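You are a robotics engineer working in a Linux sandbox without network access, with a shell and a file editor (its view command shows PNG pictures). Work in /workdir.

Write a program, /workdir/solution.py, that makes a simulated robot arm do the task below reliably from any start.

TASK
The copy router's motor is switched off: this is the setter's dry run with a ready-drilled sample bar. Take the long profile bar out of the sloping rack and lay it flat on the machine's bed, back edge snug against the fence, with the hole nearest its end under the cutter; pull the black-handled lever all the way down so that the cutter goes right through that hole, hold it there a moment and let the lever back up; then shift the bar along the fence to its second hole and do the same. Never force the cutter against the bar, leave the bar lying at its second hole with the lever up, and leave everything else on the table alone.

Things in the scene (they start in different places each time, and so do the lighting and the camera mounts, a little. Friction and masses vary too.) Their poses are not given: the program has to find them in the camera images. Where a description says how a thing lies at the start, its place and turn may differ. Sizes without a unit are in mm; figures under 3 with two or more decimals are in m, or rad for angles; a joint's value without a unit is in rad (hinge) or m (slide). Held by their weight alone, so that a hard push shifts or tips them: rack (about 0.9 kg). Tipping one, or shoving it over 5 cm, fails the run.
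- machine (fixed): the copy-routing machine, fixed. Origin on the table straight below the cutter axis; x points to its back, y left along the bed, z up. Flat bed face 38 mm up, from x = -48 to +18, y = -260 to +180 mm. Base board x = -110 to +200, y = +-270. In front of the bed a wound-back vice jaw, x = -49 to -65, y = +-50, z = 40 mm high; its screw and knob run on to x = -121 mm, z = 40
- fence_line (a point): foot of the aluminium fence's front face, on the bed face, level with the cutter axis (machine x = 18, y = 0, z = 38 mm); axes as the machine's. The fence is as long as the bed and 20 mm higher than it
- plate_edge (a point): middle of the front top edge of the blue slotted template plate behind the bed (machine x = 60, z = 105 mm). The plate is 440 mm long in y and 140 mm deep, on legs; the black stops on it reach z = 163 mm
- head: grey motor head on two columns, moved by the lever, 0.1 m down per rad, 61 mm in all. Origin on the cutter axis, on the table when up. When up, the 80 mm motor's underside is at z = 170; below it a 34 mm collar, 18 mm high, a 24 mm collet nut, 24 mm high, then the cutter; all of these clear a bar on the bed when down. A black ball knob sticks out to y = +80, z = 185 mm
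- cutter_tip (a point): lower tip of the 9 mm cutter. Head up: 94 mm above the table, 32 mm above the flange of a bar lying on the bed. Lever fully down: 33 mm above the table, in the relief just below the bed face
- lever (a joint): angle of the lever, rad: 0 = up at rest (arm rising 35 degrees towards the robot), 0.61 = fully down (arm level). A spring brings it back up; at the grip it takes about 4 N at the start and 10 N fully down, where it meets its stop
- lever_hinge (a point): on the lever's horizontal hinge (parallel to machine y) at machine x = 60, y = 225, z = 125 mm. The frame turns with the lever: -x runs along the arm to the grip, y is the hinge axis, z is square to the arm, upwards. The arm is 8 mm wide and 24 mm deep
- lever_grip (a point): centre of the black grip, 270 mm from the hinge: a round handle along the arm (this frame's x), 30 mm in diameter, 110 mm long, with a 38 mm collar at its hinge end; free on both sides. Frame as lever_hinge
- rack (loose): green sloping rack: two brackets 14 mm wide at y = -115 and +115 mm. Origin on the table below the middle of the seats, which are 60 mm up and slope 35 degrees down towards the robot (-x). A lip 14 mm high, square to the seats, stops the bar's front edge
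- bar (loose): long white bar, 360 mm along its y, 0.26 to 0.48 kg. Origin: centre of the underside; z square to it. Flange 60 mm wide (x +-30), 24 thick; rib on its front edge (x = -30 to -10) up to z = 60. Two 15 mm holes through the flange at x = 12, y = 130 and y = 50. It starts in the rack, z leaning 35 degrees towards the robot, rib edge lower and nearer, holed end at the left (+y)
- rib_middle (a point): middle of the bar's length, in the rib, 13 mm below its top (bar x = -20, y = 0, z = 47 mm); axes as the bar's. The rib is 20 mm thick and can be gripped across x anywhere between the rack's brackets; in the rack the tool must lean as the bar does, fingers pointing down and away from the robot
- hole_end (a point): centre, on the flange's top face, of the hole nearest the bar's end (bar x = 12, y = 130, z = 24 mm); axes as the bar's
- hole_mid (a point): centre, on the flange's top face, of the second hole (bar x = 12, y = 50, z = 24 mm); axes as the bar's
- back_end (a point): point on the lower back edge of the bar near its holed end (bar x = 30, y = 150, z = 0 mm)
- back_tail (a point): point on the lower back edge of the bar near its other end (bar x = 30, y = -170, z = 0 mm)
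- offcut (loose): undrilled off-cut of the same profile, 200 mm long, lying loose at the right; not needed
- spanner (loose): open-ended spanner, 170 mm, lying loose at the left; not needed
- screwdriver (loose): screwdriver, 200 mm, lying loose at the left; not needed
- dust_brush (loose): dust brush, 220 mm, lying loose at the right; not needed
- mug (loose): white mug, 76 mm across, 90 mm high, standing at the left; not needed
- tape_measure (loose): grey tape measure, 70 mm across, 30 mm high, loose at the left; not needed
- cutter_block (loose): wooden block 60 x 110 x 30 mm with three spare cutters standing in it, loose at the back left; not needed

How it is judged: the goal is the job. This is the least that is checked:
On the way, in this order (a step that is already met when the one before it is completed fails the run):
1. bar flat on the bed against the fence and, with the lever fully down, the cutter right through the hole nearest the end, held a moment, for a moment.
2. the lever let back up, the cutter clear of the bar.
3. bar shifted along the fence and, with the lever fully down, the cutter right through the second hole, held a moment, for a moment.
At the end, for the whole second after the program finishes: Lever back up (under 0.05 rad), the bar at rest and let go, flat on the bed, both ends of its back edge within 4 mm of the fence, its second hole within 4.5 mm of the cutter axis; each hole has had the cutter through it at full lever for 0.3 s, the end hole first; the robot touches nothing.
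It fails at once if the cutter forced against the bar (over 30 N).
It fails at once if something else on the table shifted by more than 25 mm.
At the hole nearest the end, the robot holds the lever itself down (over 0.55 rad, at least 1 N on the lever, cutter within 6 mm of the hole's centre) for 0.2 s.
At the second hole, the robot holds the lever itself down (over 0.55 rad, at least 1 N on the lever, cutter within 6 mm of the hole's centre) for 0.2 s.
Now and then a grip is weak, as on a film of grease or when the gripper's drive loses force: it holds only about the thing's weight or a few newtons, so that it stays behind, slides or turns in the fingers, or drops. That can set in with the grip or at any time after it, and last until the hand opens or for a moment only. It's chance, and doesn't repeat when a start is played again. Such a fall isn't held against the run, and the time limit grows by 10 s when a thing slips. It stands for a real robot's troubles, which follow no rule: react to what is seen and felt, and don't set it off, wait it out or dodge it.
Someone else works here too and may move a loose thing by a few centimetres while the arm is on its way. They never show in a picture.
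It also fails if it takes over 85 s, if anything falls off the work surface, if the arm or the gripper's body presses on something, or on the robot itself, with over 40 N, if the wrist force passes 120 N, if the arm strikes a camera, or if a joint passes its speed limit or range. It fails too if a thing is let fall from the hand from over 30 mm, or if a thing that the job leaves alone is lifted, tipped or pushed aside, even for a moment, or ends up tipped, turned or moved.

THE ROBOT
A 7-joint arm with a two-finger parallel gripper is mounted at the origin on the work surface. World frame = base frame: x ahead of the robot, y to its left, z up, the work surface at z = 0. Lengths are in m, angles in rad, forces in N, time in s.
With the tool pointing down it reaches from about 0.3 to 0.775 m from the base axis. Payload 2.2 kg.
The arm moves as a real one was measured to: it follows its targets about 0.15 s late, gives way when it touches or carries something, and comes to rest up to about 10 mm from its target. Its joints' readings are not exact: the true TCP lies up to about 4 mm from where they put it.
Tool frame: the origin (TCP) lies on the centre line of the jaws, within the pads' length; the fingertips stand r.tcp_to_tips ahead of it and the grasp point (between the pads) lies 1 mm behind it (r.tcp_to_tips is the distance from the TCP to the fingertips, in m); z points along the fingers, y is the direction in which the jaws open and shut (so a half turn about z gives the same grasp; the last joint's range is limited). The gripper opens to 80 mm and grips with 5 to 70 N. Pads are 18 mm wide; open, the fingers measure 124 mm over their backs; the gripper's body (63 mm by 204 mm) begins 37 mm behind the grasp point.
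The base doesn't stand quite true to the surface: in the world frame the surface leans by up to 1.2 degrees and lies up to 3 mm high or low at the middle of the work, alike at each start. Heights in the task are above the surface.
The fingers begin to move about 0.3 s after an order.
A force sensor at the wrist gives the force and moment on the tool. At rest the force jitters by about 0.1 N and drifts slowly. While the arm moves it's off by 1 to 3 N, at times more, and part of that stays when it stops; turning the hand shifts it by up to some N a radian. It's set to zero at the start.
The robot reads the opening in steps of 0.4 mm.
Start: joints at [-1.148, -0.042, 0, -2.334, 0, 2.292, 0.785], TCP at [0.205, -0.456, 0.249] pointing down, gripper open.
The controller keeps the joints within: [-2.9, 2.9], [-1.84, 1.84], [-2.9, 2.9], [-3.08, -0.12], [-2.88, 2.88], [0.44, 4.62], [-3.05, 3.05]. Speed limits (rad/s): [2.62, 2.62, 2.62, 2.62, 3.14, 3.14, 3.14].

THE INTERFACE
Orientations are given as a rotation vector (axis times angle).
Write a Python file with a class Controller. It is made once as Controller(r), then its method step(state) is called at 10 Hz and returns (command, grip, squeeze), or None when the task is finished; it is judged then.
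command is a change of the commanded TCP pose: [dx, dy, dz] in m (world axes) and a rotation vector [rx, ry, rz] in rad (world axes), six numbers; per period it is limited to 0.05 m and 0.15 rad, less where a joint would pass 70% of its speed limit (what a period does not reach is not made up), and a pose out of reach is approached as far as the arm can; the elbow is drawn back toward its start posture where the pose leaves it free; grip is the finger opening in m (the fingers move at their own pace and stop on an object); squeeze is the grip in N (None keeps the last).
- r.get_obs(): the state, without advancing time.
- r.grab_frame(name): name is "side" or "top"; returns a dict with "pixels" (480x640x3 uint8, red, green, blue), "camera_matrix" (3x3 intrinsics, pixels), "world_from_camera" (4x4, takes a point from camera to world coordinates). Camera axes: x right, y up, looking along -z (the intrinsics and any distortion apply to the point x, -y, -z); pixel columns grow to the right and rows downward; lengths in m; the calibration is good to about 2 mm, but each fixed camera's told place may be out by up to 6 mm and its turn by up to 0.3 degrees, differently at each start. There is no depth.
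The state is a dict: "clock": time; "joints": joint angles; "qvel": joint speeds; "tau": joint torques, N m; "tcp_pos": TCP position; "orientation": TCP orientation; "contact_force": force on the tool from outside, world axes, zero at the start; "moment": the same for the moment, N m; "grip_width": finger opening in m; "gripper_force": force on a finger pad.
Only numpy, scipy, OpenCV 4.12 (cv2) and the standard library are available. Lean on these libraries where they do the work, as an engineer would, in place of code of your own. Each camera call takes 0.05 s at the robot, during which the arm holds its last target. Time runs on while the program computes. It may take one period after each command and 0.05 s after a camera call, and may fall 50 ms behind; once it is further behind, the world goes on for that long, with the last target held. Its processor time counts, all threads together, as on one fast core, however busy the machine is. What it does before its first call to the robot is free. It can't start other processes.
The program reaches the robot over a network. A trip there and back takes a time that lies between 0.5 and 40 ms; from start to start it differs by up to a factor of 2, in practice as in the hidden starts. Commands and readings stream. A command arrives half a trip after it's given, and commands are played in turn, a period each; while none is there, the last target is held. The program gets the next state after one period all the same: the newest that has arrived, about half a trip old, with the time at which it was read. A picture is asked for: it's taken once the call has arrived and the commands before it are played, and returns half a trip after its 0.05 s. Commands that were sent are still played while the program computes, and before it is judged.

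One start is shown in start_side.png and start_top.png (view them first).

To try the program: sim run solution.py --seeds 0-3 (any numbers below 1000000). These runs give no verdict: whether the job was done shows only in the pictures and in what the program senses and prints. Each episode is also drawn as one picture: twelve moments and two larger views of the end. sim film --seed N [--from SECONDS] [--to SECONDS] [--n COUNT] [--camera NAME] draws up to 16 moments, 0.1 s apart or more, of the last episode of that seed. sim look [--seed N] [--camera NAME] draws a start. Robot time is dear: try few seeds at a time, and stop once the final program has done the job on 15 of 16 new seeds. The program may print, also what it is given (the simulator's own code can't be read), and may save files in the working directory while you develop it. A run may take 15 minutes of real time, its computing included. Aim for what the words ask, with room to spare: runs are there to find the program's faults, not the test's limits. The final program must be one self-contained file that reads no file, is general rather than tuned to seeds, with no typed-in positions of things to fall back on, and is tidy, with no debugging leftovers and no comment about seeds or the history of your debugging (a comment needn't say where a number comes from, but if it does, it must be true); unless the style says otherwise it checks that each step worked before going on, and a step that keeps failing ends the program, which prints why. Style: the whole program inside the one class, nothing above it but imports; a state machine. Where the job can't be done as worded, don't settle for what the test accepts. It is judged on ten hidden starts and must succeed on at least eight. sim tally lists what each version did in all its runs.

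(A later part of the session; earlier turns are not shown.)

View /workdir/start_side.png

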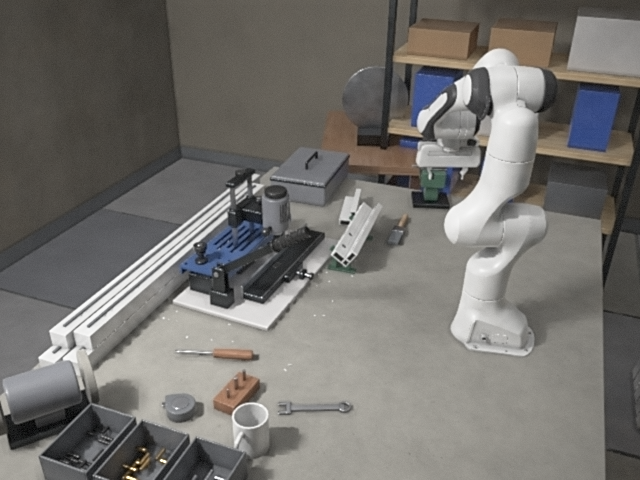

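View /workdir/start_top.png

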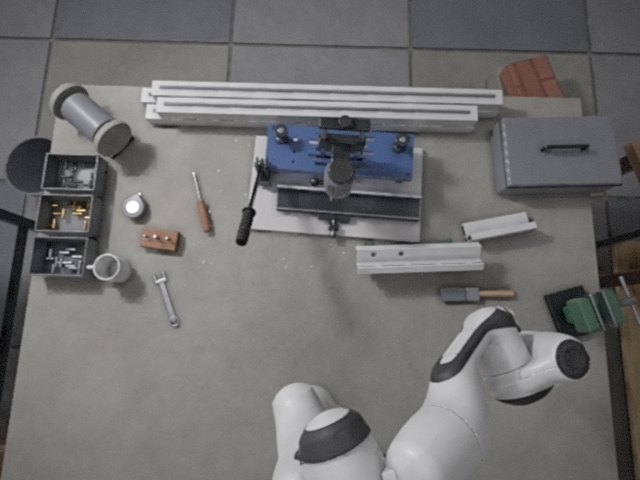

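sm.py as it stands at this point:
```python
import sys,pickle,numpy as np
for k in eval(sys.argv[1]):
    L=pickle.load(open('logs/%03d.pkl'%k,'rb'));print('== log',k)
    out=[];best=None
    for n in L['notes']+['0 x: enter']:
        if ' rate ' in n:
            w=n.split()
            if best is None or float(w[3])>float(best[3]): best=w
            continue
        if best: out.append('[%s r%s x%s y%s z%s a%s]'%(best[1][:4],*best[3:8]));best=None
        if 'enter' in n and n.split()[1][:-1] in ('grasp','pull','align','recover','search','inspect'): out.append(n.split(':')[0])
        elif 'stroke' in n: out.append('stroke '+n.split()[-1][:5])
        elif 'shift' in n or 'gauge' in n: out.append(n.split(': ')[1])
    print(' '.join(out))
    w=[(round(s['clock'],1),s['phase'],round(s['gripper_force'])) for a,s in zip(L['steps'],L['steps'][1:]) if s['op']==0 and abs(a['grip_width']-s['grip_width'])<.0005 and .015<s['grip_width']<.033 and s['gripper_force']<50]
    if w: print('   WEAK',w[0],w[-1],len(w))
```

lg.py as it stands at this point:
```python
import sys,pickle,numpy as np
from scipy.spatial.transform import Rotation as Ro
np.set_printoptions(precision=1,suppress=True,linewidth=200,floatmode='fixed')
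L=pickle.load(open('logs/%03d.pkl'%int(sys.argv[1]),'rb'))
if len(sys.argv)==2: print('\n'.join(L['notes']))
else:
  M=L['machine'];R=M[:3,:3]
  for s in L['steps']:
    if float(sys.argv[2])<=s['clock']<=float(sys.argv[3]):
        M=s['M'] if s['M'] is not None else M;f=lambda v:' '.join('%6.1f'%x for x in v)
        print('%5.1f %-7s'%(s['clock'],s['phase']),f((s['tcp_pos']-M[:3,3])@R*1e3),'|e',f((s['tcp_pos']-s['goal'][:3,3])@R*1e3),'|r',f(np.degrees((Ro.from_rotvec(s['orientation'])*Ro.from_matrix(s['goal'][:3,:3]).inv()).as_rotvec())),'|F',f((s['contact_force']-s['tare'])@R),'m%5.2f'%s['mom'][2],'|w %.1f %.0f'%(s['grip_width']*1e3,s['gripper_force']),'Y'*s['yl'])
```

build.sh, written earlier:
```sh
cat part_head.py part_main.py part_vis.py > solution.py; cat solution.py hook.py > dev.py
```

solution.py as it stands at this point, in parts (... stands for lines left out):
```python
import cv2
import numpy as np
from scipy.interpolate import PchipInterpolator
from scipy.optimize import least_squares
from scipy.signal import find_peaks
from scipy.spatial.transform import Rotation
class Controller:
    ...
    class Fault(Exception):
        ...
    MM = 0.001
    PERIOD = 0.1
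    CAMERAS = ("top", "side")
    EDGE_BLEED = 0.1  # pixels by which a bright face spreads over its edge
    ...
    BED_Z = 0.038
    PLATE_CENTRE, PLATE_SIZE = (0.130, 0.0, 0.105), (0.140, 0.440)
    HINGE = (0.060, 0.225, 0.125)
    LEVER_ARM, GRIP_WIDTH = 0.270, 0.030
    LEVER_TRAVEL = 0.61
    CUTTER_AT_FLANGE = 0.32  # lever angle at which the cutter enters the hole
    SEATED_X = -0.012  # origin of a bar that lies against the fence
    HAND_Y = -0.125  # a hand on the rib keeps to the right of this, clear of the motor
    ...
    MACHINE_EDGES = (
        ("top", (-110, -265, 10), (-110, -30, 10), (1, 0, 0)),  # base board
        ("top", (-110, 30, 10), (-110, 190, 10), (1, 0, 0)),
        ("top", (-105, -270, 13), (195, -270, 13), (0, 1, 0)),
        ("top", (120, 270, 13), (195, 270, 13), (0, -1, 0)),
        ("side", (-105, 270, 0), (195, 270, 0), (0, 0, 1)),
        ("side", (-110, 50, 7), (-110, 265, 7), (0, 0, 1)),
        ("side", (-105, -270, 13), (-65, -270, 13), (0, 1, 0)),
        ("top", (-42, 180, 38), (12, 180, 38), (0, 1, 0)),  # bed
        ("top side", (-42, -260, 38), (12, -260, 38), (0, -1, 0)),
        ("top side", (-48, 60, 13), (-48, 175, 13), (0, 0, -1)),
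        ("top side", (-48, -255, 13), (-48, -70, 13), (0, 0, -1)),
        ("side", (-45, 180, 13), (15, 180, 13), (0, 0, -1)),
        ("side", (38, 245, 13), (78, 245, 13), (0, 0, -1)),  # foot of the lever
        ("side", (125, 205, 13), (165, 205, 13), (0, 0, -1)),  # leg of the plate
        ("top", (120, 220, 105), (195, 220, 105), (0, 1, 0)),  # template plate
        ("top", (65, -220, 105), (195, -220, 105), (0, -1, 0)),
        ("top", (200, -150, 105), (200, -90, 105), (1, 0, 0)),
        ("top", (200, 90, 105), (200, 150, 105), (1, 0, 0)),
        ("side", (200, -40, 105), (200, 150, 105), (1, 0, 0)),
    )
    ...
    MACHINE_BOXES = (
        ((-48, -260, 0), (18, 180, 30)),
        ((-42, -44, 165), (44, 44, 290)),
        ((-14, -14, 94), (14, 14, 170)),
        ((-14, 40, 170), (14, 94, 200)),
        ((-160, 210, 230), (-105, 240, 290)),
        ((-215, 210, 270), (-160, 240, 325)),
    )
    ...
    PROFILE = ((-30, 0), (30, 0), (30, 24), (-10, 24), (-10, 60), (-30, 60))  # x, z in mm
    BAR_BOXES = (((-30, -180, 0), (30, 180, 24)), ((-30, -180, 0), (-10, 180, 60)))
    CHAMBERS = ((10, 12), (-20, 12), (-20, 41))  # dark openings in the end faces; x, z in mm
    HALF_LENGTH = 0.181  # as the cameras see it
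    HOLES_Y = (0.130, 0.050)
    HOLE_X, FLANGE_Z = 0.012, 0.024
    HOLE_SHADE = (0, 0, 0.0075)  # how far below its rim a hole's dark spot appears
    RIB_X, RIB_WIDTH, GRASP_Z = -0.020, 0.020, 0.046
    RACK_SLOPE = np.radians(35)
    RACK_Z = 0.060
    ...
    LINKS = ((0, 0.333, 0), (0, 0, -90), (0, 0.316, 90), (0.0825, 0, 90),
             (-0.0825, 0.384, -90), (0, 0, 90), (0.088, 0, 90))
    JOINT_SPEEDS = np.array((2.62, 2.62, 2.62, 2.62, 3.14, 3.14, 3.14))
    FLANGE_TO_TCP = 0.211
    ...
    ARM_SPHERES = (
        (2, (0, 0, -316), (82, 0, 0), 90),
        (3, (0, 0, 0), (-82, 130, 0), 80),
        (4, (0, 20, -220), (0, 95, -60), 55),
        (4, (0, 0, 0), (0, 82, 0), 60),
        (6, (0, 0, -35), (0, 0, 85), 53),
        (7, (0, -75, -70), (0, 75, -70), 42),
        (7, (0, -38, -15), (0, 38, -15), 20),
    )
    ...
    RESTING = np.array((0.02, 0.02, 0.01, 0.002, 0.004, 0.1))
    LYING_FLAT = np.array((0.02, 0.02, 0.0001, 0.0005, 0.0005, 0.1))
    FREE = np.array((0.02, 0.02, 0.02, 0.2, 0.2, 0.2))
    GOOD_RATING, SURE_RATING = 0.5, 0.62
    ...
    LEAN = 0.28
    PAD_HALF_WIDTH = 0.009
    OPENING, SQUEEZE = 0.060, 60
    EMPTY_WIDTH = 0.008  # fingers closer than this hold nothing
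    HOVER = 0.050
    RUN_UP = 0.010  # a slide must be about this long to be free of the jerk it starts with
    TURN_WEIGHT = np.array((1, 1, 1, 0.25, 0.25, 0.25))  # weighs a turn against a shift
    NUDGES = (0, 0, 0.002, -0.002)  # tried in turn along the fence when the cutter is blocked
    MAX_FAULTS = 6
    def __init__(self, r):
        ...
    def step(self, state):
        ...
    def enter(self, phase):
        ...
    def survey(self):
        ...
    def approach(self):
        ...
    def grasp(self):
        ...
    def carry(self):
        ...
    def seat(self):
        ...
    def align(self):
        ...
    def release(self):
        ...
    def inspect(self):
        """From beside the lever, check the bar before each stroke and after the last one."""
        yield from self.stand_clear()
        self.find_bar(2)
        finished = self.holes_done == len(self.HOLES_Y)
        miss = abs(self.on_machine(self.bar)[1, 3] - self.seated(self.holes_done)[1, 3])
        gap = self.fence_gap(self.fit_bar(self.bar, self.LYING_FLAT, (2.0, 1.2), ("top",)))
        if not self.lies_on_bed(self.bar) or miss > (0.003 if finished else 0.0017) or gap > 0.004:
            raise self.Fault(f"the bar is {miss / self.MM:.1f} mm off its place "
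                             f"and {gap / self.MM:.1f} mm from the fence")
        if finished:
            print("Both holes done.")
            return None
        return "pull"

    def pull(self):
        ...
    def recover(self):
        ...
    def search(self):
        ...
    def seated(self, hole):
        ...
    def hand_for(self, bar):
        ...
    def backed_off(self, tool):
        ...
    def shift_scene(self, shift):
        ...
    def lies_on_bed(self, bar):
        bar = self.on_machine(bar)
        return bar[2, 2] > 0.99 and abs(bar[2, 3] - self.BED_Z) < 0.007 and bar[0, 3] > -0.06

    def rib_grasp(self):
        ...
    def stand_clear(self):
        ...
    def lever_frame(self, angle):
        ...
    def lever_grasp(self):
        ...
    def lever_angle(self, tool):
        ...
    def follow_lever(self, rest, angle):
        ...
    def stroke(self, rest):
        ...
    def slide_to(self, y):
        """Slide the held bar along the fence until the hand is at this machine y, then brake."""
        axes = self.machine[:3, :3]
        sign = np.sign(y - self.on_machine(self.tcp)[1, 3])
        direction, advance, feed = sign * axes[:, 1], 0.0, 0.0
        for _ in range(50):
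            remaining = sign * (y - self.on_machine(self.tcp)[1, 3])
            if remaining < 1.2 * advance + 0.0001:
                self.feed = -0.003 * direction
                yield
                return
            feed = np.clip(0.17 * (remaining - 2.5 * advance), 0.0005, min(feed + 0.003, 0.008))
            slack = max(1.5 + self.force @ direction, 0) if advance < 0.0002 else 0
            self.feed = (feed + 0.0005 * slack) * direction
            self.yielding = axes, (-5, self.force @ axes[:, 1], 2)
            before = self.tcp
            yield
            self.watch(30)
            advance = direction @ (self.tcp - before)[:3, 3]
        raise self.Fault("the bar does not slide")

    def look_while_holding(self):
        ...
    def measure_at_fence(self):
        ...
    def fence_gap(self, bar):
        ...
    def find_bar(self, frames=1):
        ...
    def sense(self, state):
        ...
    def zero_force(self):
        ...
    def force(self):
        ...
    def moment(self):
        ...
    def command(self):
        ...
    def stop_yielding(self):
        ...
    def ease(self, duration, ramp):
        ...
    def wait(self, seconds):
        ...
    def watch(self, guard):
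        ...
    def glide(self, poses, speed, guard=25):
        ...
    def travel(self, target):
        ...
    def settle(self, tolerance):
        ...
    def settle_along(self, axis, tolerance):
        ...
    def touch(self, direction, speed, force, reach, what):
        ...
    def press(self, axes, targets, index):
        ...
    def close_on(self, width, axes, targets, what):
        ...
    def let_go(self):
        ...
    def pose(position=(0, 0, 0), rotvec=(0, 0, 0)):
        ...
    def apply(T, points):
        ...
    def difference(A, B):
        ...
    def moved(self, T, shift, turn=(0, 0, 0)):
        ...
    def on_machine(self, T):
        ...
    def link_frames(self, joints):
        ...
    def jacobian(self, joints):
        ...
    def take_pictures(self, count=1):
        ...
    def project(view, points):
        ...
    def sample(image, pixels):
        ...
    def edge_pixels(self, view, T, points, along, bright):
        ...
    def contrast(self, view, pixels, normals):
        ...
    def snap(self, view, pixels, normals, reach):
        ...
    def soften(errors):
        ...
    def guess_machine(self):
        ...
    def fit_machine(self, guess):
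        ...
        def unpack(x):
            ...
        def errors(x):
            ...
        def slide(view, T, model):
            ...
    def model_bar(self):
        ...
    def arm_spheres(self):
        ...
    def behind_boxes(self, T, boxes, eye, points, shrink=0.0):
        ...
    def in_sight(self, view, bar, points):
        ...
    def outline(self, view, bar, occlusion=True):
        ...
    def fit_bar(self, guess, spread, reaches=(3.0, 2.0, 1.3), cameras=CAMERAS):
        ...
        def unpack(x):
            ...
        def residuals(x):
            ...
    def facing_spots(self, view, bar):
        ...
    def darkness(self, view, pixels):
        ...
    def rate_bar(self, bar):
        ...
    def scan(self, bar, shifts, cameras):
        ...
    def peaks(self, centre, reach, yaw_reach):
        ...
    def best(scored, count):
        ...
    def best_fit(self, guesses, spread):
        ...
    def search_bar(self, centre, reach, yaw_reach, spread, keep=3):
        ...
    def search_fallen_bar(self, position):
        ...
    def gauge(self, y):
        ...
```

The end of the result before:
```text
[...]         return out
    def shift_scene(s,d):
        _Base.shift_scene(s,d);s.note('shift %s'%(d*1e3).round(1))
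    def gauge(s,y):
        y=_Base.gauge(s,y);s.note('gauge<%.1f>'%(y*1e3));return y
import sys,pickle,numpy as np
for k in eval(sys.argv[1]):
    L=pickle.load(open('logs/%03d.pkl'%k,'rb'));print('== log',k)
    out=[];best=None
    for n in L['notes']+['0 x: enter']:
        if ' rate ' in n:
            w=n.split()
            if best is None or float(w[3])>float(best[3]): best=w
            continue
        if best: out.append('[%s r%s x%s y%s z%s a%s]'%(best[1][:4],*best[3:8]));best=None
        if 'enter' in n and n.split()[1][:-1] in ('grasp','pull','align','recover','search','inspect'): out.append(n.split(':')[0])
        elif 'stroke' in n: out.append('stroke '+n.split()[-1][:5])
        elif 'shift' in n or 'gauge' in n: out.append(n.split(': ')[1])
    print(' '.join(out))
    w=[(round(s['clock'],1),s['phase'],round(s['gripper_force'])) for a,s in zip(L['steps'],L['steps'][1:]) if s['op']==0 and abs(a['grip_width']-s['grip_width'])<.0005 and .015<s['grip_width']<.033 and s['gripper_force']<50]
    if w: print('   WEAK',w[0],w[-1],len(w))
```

```bash
cd /workdir && sed -n 300,350p solution.py; python3 sm.py "range(17,21)"; python3 lg.py 20 | grep -v rate
```

```text
            reached = self.lever_angle(self.tcp) - self.lever_angle(rest)
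        done = reached > self.LEVER_TRAVEL - 0.035 and self.state["grip_width"] > self.EMPTY_WIDTH
        self.stop_yielding()
        for angle in reached - self.ease(reached / 0.6, 0.3) * 0.6:
            self.follow_lever(rest, angle)
            yield
        yield from self.settle_along(self.lever_frame(0)[:3, 2], 0.006)
        yield from self.let_go()
        if not done:
            self.blocked += abs(reached - self.CUTTER_AT_FLANGE) < 0.04
            raise self.Fault(f"the lever stopped at {reached:.2f} rad")
        self.holes_done, self.blocked = self.holes_done + 1, 0
        return "approach" if self.holes_done < len(self.HOLES_Y) else "inspect"

    def recover(self):
        """Put down whatever is held, free the hand and choose where to go on."""
        self.stop_yielding()
        if self.in_hand is not None:
            held, self.in_hand = self.tcp @ self.in_hand, None
            self.lost = not self.lies_on_bed(held)
            if not self.lost:
                self.bar = held
            elif self.state["grip_width"] > self.EMPTY_WIDTH:
                yield from self.touch(-self.machine[:3, 2], 0.04, 1, 0.15, "a support")
        if self.failed in ("grasp", "carry", "seat", "align") or self.opening < self.OPENING:
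            yield from self.let_go()
        self.missed_grasps += self.failed == "grasp"
        if self.lost:
            return "search"
        return "inspect" if self.failed == "pull" else "approach"

    def search(self):
        """Look for a lost bar: where it last lay, then, from clear of it, in any attitude."""
        yield from self.wait(0.4)
        self.take_pictures()
        rating, bar = self.search_bar(self.bar, (0.018, 0.024), 0.05, self.RESTING, keep=1)
        if rating < self.SURE_RATING:
            yield from self.stand_clear()
            self.take_pictures(2)
            rating, bar = self.search_fallen_bar((self.bar + self.machine @ self.seated(0))[:3, 3] / 2)
        if rating < self.SURE_RATING:
            raise self.Fault("the bar is not to be seen")
        up = self.on_machine(bar)[:3, 2]
        if up[2] < 0.55 or up[0] > 0.45:
            print("Giving up: the bar has rolled over, so that the hand cannot get at its rib.")
            return None
        self.bar, self.lost = bar, False
        return "approach"

    # ---------------------------------------------------------- parts of the job

== log 17
[surv r0.90 x-199.0 y-148.1 z57.0 a-0.6] [appr r0.91 x-198.9 y-148.3 z56.5 a-0.7] 2.8 grasp shift [-1.9  0.   2.8] shift [ 3.2 -0.1  2.2] shift [ 0.6 -0.  -2.8] 12.3 align [alig r0.89 x-12.4 y-140.0 z35.3 a0.3] gauge<-138.6> [alig r0.89 x-11.6 y-132.6 z34.3 a0.4] gauge<-131.6> [alig r0.89 x-11.9 y-131.5 z34.5 a0.3] gauge<-130.7> 19.0 inspect [insp r0.90 x-12.5 y-130.9 z34.8 a0.3] gauge<-130.9> 22.0 pull stroke 0.620 [appr r0.89 x-12.7 y-130.9 z34.9 a0.2] gauge<-130.4> 35.4 grasp shift [ 0.2 -0.  -0. ] 38.7 align [alig r0.87 x-12.2 y-50.1 z34.6 a0.2] gauge<-50.3> 43.8 inspect [insp r0.91 x-12.1 y-50.4 z34.5 a0.3] gauge<-50.5> 46.9 pull stroke 0.619 56.8 inspect [insp r0.91 x-12.1 y-50.4 z34.5 a0.3] gauge<-50.6>
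== log 18
[surv r0.91 x-187.2 y-188.8 z56.2 a5.2] [appr r0.94 x-188.2 y-189.0 z58.8 a4.5] 2.9 grasp shift [-0.5 -0.   0.7] shift [0.1 0.  0. ] shift [-2.3  0.1 -0.5] 12.4 align [alig r0.81 x-11.6 y-141.1 z35.3 a0.7] gauge<-140.0> [alig r0.81 x-11.9 y-132.0 z35.2 a0.5] gauge<-131.2> [alig r0.82 x-12.0 y-130.2 z35.6 a0.6] gauge<-130.4> 18.9 inspect [insp r0.80 x-12.4 y-130.9 z35.0 a0.5] gauge<-130.5> 21.9 pull stroke 0.612 [appr r0.81 x-12.8 y-130.3 z35.3 a0.3] gauge<-129.9> 35.2 grasp shift [-1.4  0.   0. ] 38.1 align [alig r0.85 x-11.9 y-51.4 z34.2 a0.4] gauge<-50.3> 43.3 inspect [insp r0.82 x-12.2 y-50.9 z34.4 a0.5] gauge<-50.3> 46.3 pull stroke 0.615 56.1 inspect [insp r0.82 x-12.1 y-50.9 z34.4 a0.5] gauge<-50.3>
== log 19
[surv r0.88 x-165.9 y-306.9 z57.0 a6.9] [appr r0.92 x-166.6 y-306.1 z58.2 a6.9] 2.8 grasp shift [-2.1 -0.1  3.2] shift [1.4 0.1 1. ] shift [-0.7  0.  -1. ] 12.8 align [alig r0.79 x-12.5 y-140.4 z35.6 a0.5] gauge<-140.1> [alig r0.78 x-12.3 y-130.8 z35.2 a0.5] gauge<-130.3> 16.3 inspect [insp r0.74 x-13.0 y-131.0 z34.5 a0.4] gauge<-130.9> 19.3 pull stroke 0.615 [appr r0.70 x-12.8 y-131.0 z34.2 a0.5] gauge<-130.8> 32.7 grasp shift [-1.2  0.1  0. ] 37.0 align [alig r0.77 x-10.7 y-130.4 z34.6 a1.0] gauge<-130.1> [appr r0.73 x-11.3 y-132.1 z33.4 a0.4] gauge<-130.0> 43.6 grasp shift [ 2.6 -0.1 -0. ] 46.4 align [alig r0.79 x-12.6 y-49.8 z34.5 a0.5] gauge<-49.3> 51.6 inspect [insp r0.77 x-12.5 y-49.5 z34.5 a0.6] gauge<-49.4> 54.7 pull stroke 0.612 64.6 inspect [insp r0.81 x-12.3 y-49.8 z34.3 a0.6] gauge<-49.5>
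   WEAK (34.6, 'seat', 8) (40.7, 'release', 7) 56
== log 20
[surv r0.92 x-159.4 y-240.7 z58.1 a3.7] [appr r0.90 x-159.4 y-240.6 z58.2 a3.7] 2.7 grasp shift [-5.2 -0.   7.6] shift [1.1 0.  0.8] shift [-0.4  0.  -1.5] 11.8 align [alig r0.86 x-12.9 y-139.4 z36.7 a0.2] gauge<-140.0> [alig r0.88 x-12.5 y-130.5 z36.1 a0.3] gauge<-130.8> 15.1 inspect [insp r0.77 x-13.3 y-130.0 z36.1 a0.4] gauge<-130.8> 18.1 pull stroke 0.618 [appr r0.82 x-13.2 y-130.0 z36.0 a0.4] gauge<-130.6> 31.6 grasp shift [-1.8  0.1  0. ] 34.5 align [alig r0.90 x-12.2 y-60.3 z35.0 a0.2] gauge<-60.4> [alig r0.91 x-11.9 y-50.3 z34.6 a0.2] gauge<-49.6> 41.6 inspect [insp r0.84 x-11.8 y-50.5 z34.7 a0.4] gauge<-49.8> 44.7 pull stroke 0.621 54.7 inspect [insp r0.85 x-11.9 y-50.4 z34.9 a0.4] gauge<-49.8>
0.0 survey: enter
0.3 survey: pic 0
0.3 approach: enter
2.7 approach: pic 1
2.7 grasp: enter
4.2 grasp: shift [-5.2 -0.   7.6]
6.0 grasp: shift [1.1 0.  0.8]
6.0 carry: enter
9.5 seat: enter
11.8 seat: shift [-0.4  0.  -1.5]
11.8 align: enter
11.9 align: pic 2
11.9 align: gauge<-140.0>
13.5 align: pic 3
13.5 align: gauge<-130.8>
13.5 release: enter
15.1 inspect: enter
18.1 inspect: pic 4
18.1 inspect: gauge<-130.8>
18.1 pull: enter
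24.3 pull: stroke 0.6181210506062954
28.1 approach: enter
31.6 approach: pic 5
31.6 approach: gauge<-130.6>
31.6 grasp: enter
33.4 grasp: shift [-1.8  0.1  0. ]
33.4 seat: enter
34.5 align: enter
38.1 align: pic 6
38.1 align: gauge<-60.4>
40.1 align: pic 7
40.1 align: gauge<-49.6>
40.1 release: enter
41.6 inspect: enter
44.7 inspect: pic 8
44.7 inspect: gauge<-49.8>
44.7 pull: enter
50.9 pull: stroke 0.6217206805559597
54.7 inspect: enter
55.7 inspect: pic 9
55.7 inspect: gauge<-49.8>
55.7 None: enter
```

```bash
cd /workdir && python3 - <<'E'
p='part_main.py';s=open(p).read()
def rep(a,b):
    global s
    assert s.count(a)==1,a
    s=s.replace(a,b)
rep("abs(bar[2, 3] - self.BED_Z) < 0.007","abs(bar[2, 3] - self.BED_Z) < 0.009")
rep("remaining < 1.2 * advance + 0.0001","remaining < advance + 0.0001")
rep('''        if not self.lies_on_bed(self.bar) or miss > (0.003 if finished else 0.0017) or gap > 0.004:
            raise self.Fault(f"the bar is {miss / self.MM:.1f} mm off its place "
                             f"and {gap / self.MM:.1f} mm from the fence")
        if finished:
            print("Both holes done.")
''','''        finding = f"the bar is {miss / self.MM:.1f} mm off its place and {gap / self.MM:.1f} mm from the fence"
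        if not self.lies_on_bed(self.bar) or miss > (0.003 if finished else 0.0017) or gap > 0.004:
            raise self.Fault(finding)
        if finished:
            print(f"{self.state['clock']:.1f} s: both holes done; {finding}.")
''')
rep('''        yield from self.settle_along(self.lever_frame(0)[:3, 2], 0.006)
        yield from self.let_go()
''','''        yield from self.settle_along(self.lever_frame(0)[:3, 2], 0.006)
        if self.lever_angle(self.tcp) - self.lever_angle(rest) > 0.05:
            raise self.Fault("the lever does not come back up")
        yield from self.let_go()
''')
open(p,'w').write(s)
E
sh build.sh; awk '{ if (length($0)>115) print FILENAME": "FNR": "length($0) }' solution.py; python3 -m pyflakes solution.py; python3 - <<'E'
import re
s=open('/workdir/solution.py').read()
names=set(re.findall(r'def (\w+)',s))|set(re.findall(r'\b([A-Z_]{3,})\b',s))|set(re.findall(r'self\.(\w+)',s))
print([n for n in names if len(re.findall(r'\b'+n+r'\b',s))<2])
E
sim run solution.py --seeds 100-103
```

```text
solution.py: 978: 117
solution.py: 995: 118
['TCP', 'FILLED', 'INTER_CUBIC', 'BORDER_REPLICATE', 'MORPH_OPEN', '__init__']
seed 100: ran (56.06 s, 0.53 s of it while the program computed)
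  peaks (forces smoothed over 0.04 s; joint_speed as a share of its limit): {'wrist_N': 21.4, 'joint_speed': 0.52}
  printed:
    54.8 s: both holes done; the bar is 0.2 mm off its place and 0.3 mm from the fence.
seed 101: ran (55.83 s, 0.61 s of it while the program computed)
  peaks (forces smoothed over 0.04 s; joint_speed as a share of its limit): {'wrist_N': 21.3, 'joint_speed': 0.51}
  printed:
    54.5 s: both holes done; the bar is 0.5 mm off its place and 1.6 mm from the fence.
seed 102: ran (58.92 s, 0.98 s of it while the program computed)
  peaks (forces smoothed over 0.04 s; joint_speed as a share of its limit): {'wrist_N': 21.59, 'joint_speed': 0.53}
  printed:
    57.6 s: both holes done; the bar is 0.1 mm off its place and 1.7 mm from the fence.
seed 103: ran (59.75 s, 1.12 s of it while the program computed)
  peaks (forces smoothed over 0.04 s; joint_speed as a share of its limit): {'wrist_N': 23.3, 'joint_speed': 0.53}
  printed:
    58.4 s: both holes done; the bar is 0.6 mm off its place and 0.1 mm from the fence.
seed 100 drawn, picture: /workdir/pics/film_39_100.png
seed 101 drawn, picture: /workdir/pics/film_39_101.png
seed 102 drawn, picture: /workdir/pics/film_39_102.png
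seed 103 drawn, picture: /workdir/pics/film_39_103.png
4 run
```

View /workdir/pics/film_39_102.png

```bash
cd /workdir && wc -l solution.py; awk '{ if (length($0)>112) print FNR": "$0 }' solution.py
```

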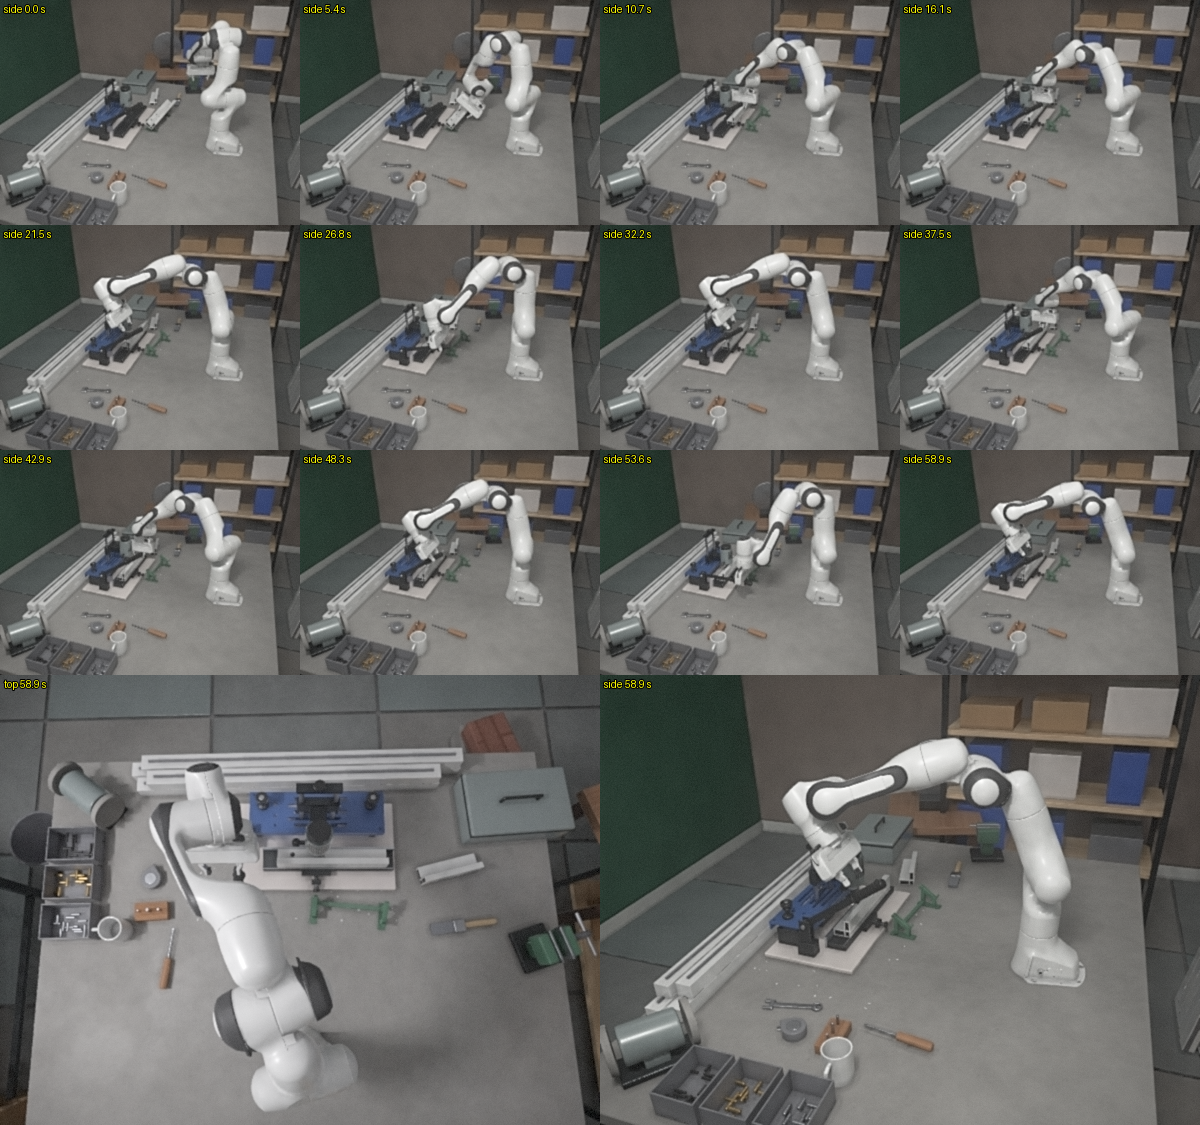

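```text
1008 solution.py
548:             times.append(times[-1] + max(stations[1] / fastest, np.max(np.abs(turn) / self.JOINT_SPEEDS) / 0.55))
836:         centres = [self.apply(frames[link], np.linspace(a, b, 6) * self.MM) for link, a, b, _ in self.ARM_SPHERES]
978:                          for pitch in np.linspace(-0.24, 0.24, 7) for roll in np.radians(np.arange(-180, 180, 22.5)))
995:                     offsets.append(np.median((((seen - pixels) * normals).sum(1) / (per_mm * normals).sum(1))[found]))
1001:                 light = self.sample(view["linear"], self.project(view, self.apply(bar, points - self.HOLE_SHADE)))
```

```bash
cd /workdir && sim run solution.py --seeds 104-107
```

```text
seed 104: ran (58.87 s, 0.72 s of it while the program computed)
  peaks (forces smoothed over 0.04 s; joint_speed as a share of its limit): {'wrist_N': 21.29, 'joint_speed': 0.53}
  printed:
    57.6 s: both holes done; the bar is 0.9 mm off its place and 1.1 mm from the fence.
seed 105: ran (62.14 s, 0.71 s of it while the program computed)
  peaks (forces smoothed over 0.04 s; joint_speed as a share of its limit): {'wrist_N': 20.74, 'joint_speed': 0.51}
  printed:
    60.8 s: both holes done; the bar is 0.2 mm off its place and 2.2 mm from the fence.
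seed 106: ran (54.95 s, 0.62 s of it while the program computed)
  peaks (forces smoothed over 0.04 s; joint_speed as a share of its limit): {'wrist_N': 22.17, 'joint_speed': 0.51}
  printed:
    53.6 s: both holes done; the bar is 0.8 mm off its place and 0.6 mm from the fence.
seed 107: ran (62.72 s, 1.07 s of it while the program computed)
  peaks (forces smoothed over 0.04 s; joint_speed as a share of its limit): {'wrist_N': 20.79, 'joint_speed': 0.52}
  printed:
    61.4 s: both holes done; the bar is 0.3 mm off its place and 1.3 mm from the fence.
seed 104 drawn, picture: /workdir/pics/film_43_104.png
seed 105 drawn, picture: /workdir/pics/film_43_105.png
seed 106 drawn, picture: /workdir/pics/film_43_106.png
seed 107 drawn, picture: /workdir/pics/film_43_107.png
4 run
```

```bash
cd /workdir && sim run solution.py --seeds 108-111
```

```text
seed 108: ran (59.0 s, 0.67 s of it while the program computed)
  peaks (forces smoothed over 0.04 s; joint_speed as a share of its limit): {'wrist_N': 20.51, 'joint_speed': 0.52}
  printed:
    57.6 s: both holes done; the bar is 0.9 mm off its place and 0.6 mm from the fence.
seed 109: ran (55.25 s, 0.92 s of it while the program computed)
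  peaks (forces smoothed over 0.04 s; joint_speed as a share of its limit): {'wrist_N': 21.5, 'joint_speed': 0.53}
  printed:
    54.0 s: both holes done; the bar is 0.4 mm off its place and 1.4 mm from the fence.
seed 110: ran (65.63 s, 0.7 s of it while the program computed)
  peaks (forces smoothed over 0.04 s; joint_speed as a share of its limit): {'wrist_N': 20.33, 'joint_speed': 0.53}
  printed:
    6.7 s, carry: the grip is too weak to lift the bar
    64.3 s: both holes done; the bar is 1.2 mm off its place and 0.8 mm from the fence.
seed 111: ran (55.26 s, 0.63 s of it while the program computed)
  peaks (forces smoothed over 0.04 s; joint_speed as a share of its limit): {'wrist_N': 22.25, 'joint_speed': 0.53}
  printed:
    54.0 s: both holes done; the bar is 0.4 mm off its place and 1.1 mm from the fence.
seed 108 drawn, picture: /workdir/pics/film_47_108.png
seed 109 drawn, picture: /workdir/pics/film_47_109.png
seed 110 drawn, picture: /workdir/pics/film_47_110.png
seed 111 drawn, picture: /workdir/pics/film_47_111.png
4 run
```

```bash
cd /workdir && sim run solution.py --seeds 112-115; sim tally
```

View /workdir/pics/film_47_110.png

```text
seed 112: ran (60.28 s, 1.12 s of it while the program computed)
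  peaks (forces smoothed over 0.04 s; joint_speed as a share of its limit): {'wrist_N': 20.92, 'joint_speed': 0.51}
  printed:
    58.9 s: both holes done; the bar is 0.4 mm off its place and 1.0 mm from the fence.
seed 113: ran (55.48 s, 0.63 s of it while the program computed)
  peaks (forces smoothed over 0.04 s; joint_speed as a share of its limit): {'wrist_N': 21.51, 'joint_speed': 0.5}
  printed:
    54.2 s: both holes done; the bar is 0.3 mm off its place and 1.8 mm from the fence.
seed 114: ran (56.33 s, 0.99 s of it while the program computed)
  peaks (forces smoothed over 0.04 s; joint_speed as a share of its limit): {'wrist_N': 20.14, 'joint_speed': 0.52}
  printed:
    55.0 s: both holes done; the bar is 0.4 mm off its place and 0.9 mm from the fence.
seed 115: ran (76.63 s, 1.19 s of it while the program computed)
  peaks (forces smoothed over 0.04 s; joint_speed as a share of its limit): {'wrist_N': 20.95, 'joint_speed': 0.52}
  printed:
    50.8 s, inspect: the bar is 2.5 mm off its place and 0.8 mm from the fence
    75.2 s: both holes done; the bar is 1.2 mm off its place and 0.9 mm from the fence.
seed 112 drawn, picture: /workdir/pics/film_51_112.png
seed 113 drawn, picture: /workdir/pics/film_51_113.png
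seed 114 drawn, picture: /workdir/pics/film_51_114.png
seed 115 drawn, picture: /workdir/pics/film_51_115.png
4 run
version 1, grab.py: 12 runs, on seeds 0-11; peak wrist force 0 N, highest fall 0 mm, largest shift of a thing to be left alone 0 mm
version 2, exp1.py: 1 runs, on seeds 0; peak wrist force 21 N, highest fall 0 mm, largest shift of a thing to be left alone 0 mm
version 3, dev.py: 1 runs, on seeds 0; peak wrist force 31 N, highest fall 0 mm, largest shift of a thing to be left alone 1 mm
version 4, dev.py: 3 runs, on seeds 1-3; peak wrist force 22 N, highest fall 0 mm, largest shift of a thing to be left alone 1 mm
version 5, drop.py: 10 runs, on seeds 4-13; peak wrist force 20 N, highest fall 44 mm, largest shift of a thing to be left alone 27 mm
version 6, drop.py: 4 runs, on seeds 14-17; peak wrist force 24 N, highest fall 43 mm, largest shift of a thing to be left alone 5 mm
version 7, dev.py: 4 runs, on seeds 15-18; peak wrist force 22 N, highest fall 0 mm, largest shift of a thing to be left alone 1 mm
version 8, solution.py as it stands: 16 runs, on seeds 100-115; peak wrist force 23 N, highest fall 0 mm, largest shift of a thing to be left alone 3 mm
```

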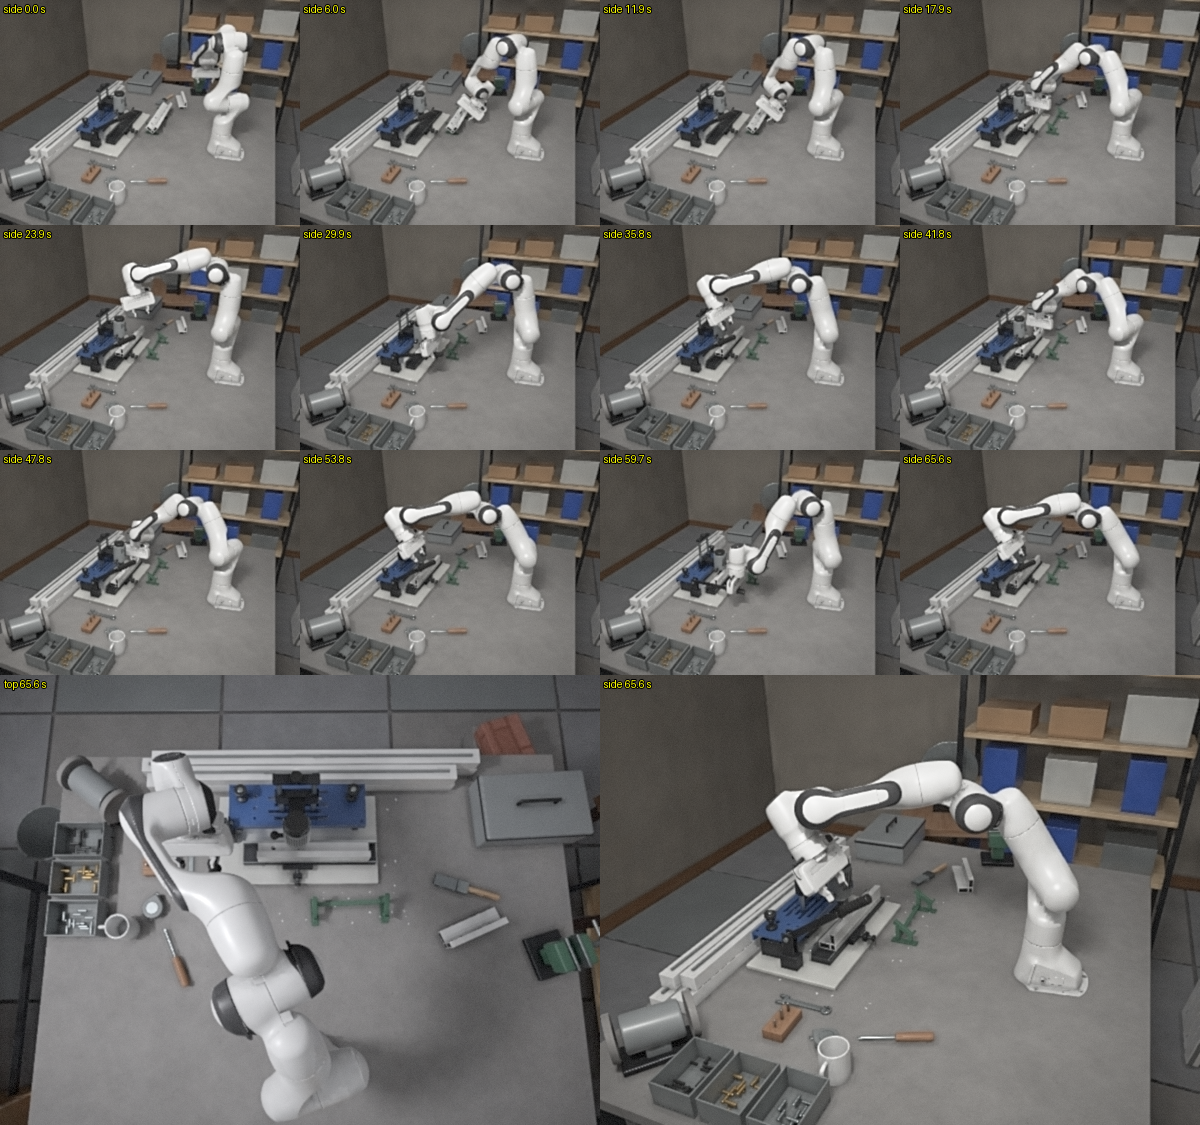

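View /workdir/pics/film_51_115.png

```bash
cd /workdir && sim film --seed 115 --from 68 --to 75 --n 6 --camera side; grep -n -i "seed\|debug\|open(\|pickle" solution.py; head -9 solution.py; grep -n "^[^ ]" solution.py
```

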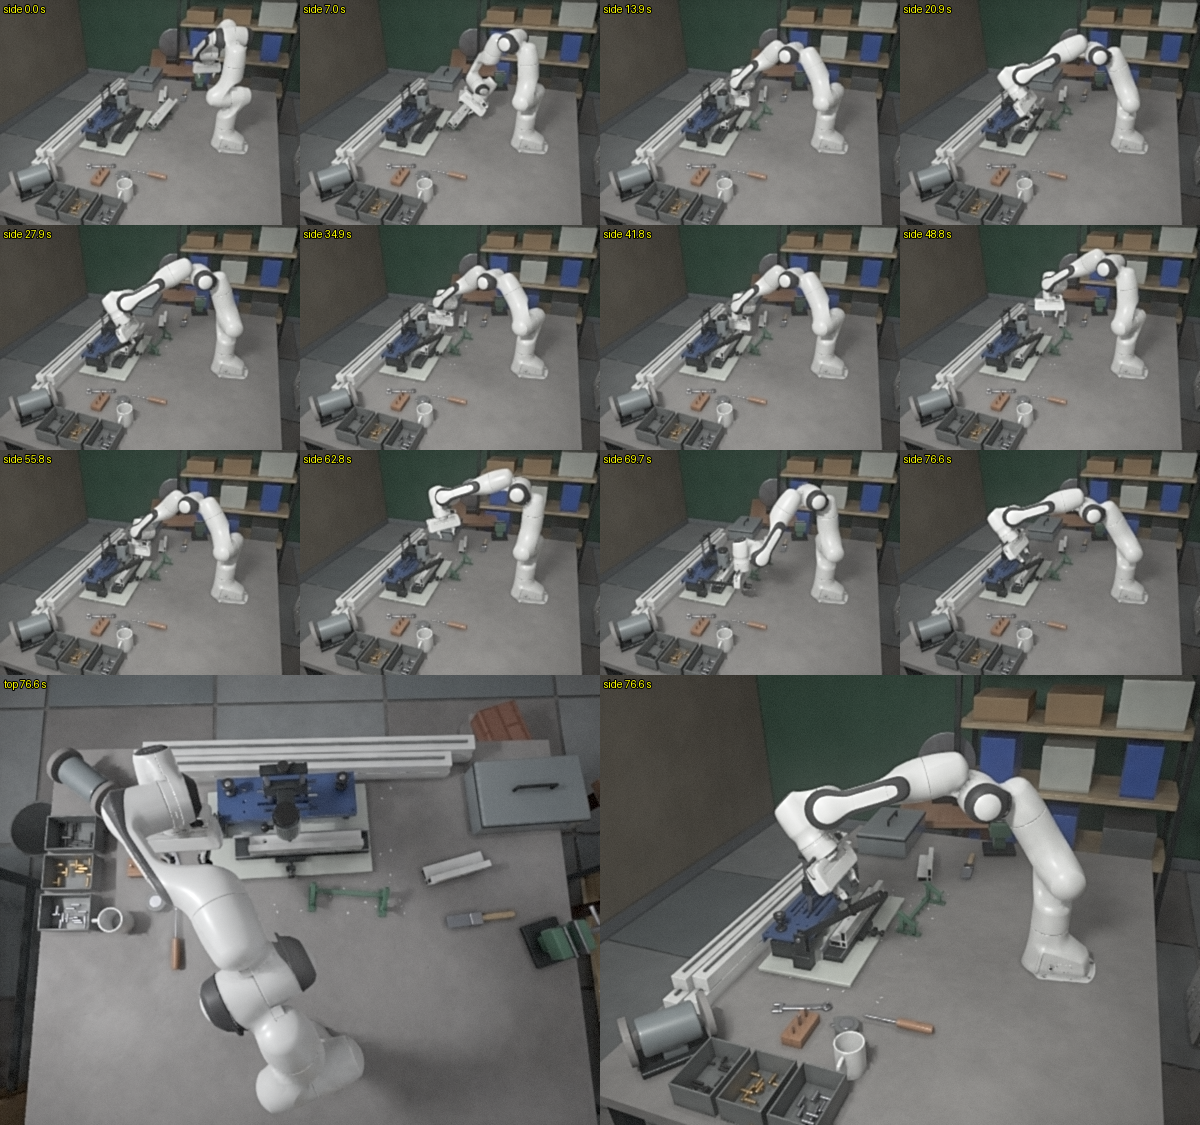

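```text
picture: /workdir/pics/part_0_115.png
import cv2
import numpy as np
from scipy.interpolate import PchipInterpolator
from scipy.optimize import least_squares
from scipy.signal import find_peaks
from scipy.spatial.transform import Rotation


class Controller:
1:import cv2
2:import numpy as np
3:from scipy.interpolate import PchipInterpolator
4:from scipy.optimize import least_squares
5:from scipy.signal import find_peaks
6:from scipy.spatial.transform import Rotation
9:class Controller:
```

View /workdir/pics/part_0_115.png

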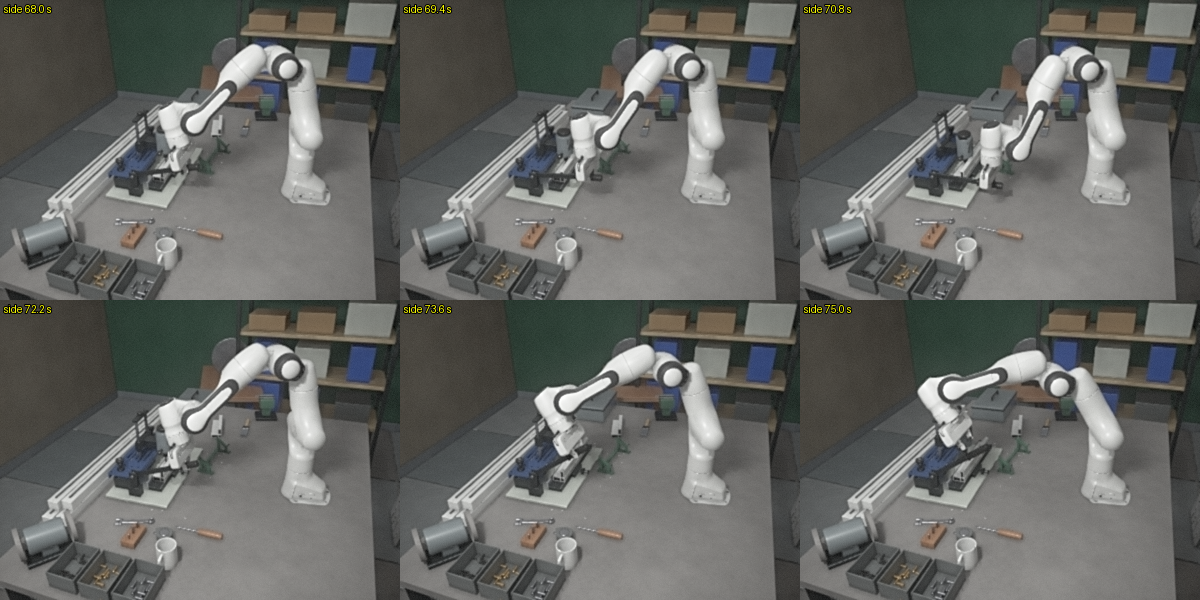

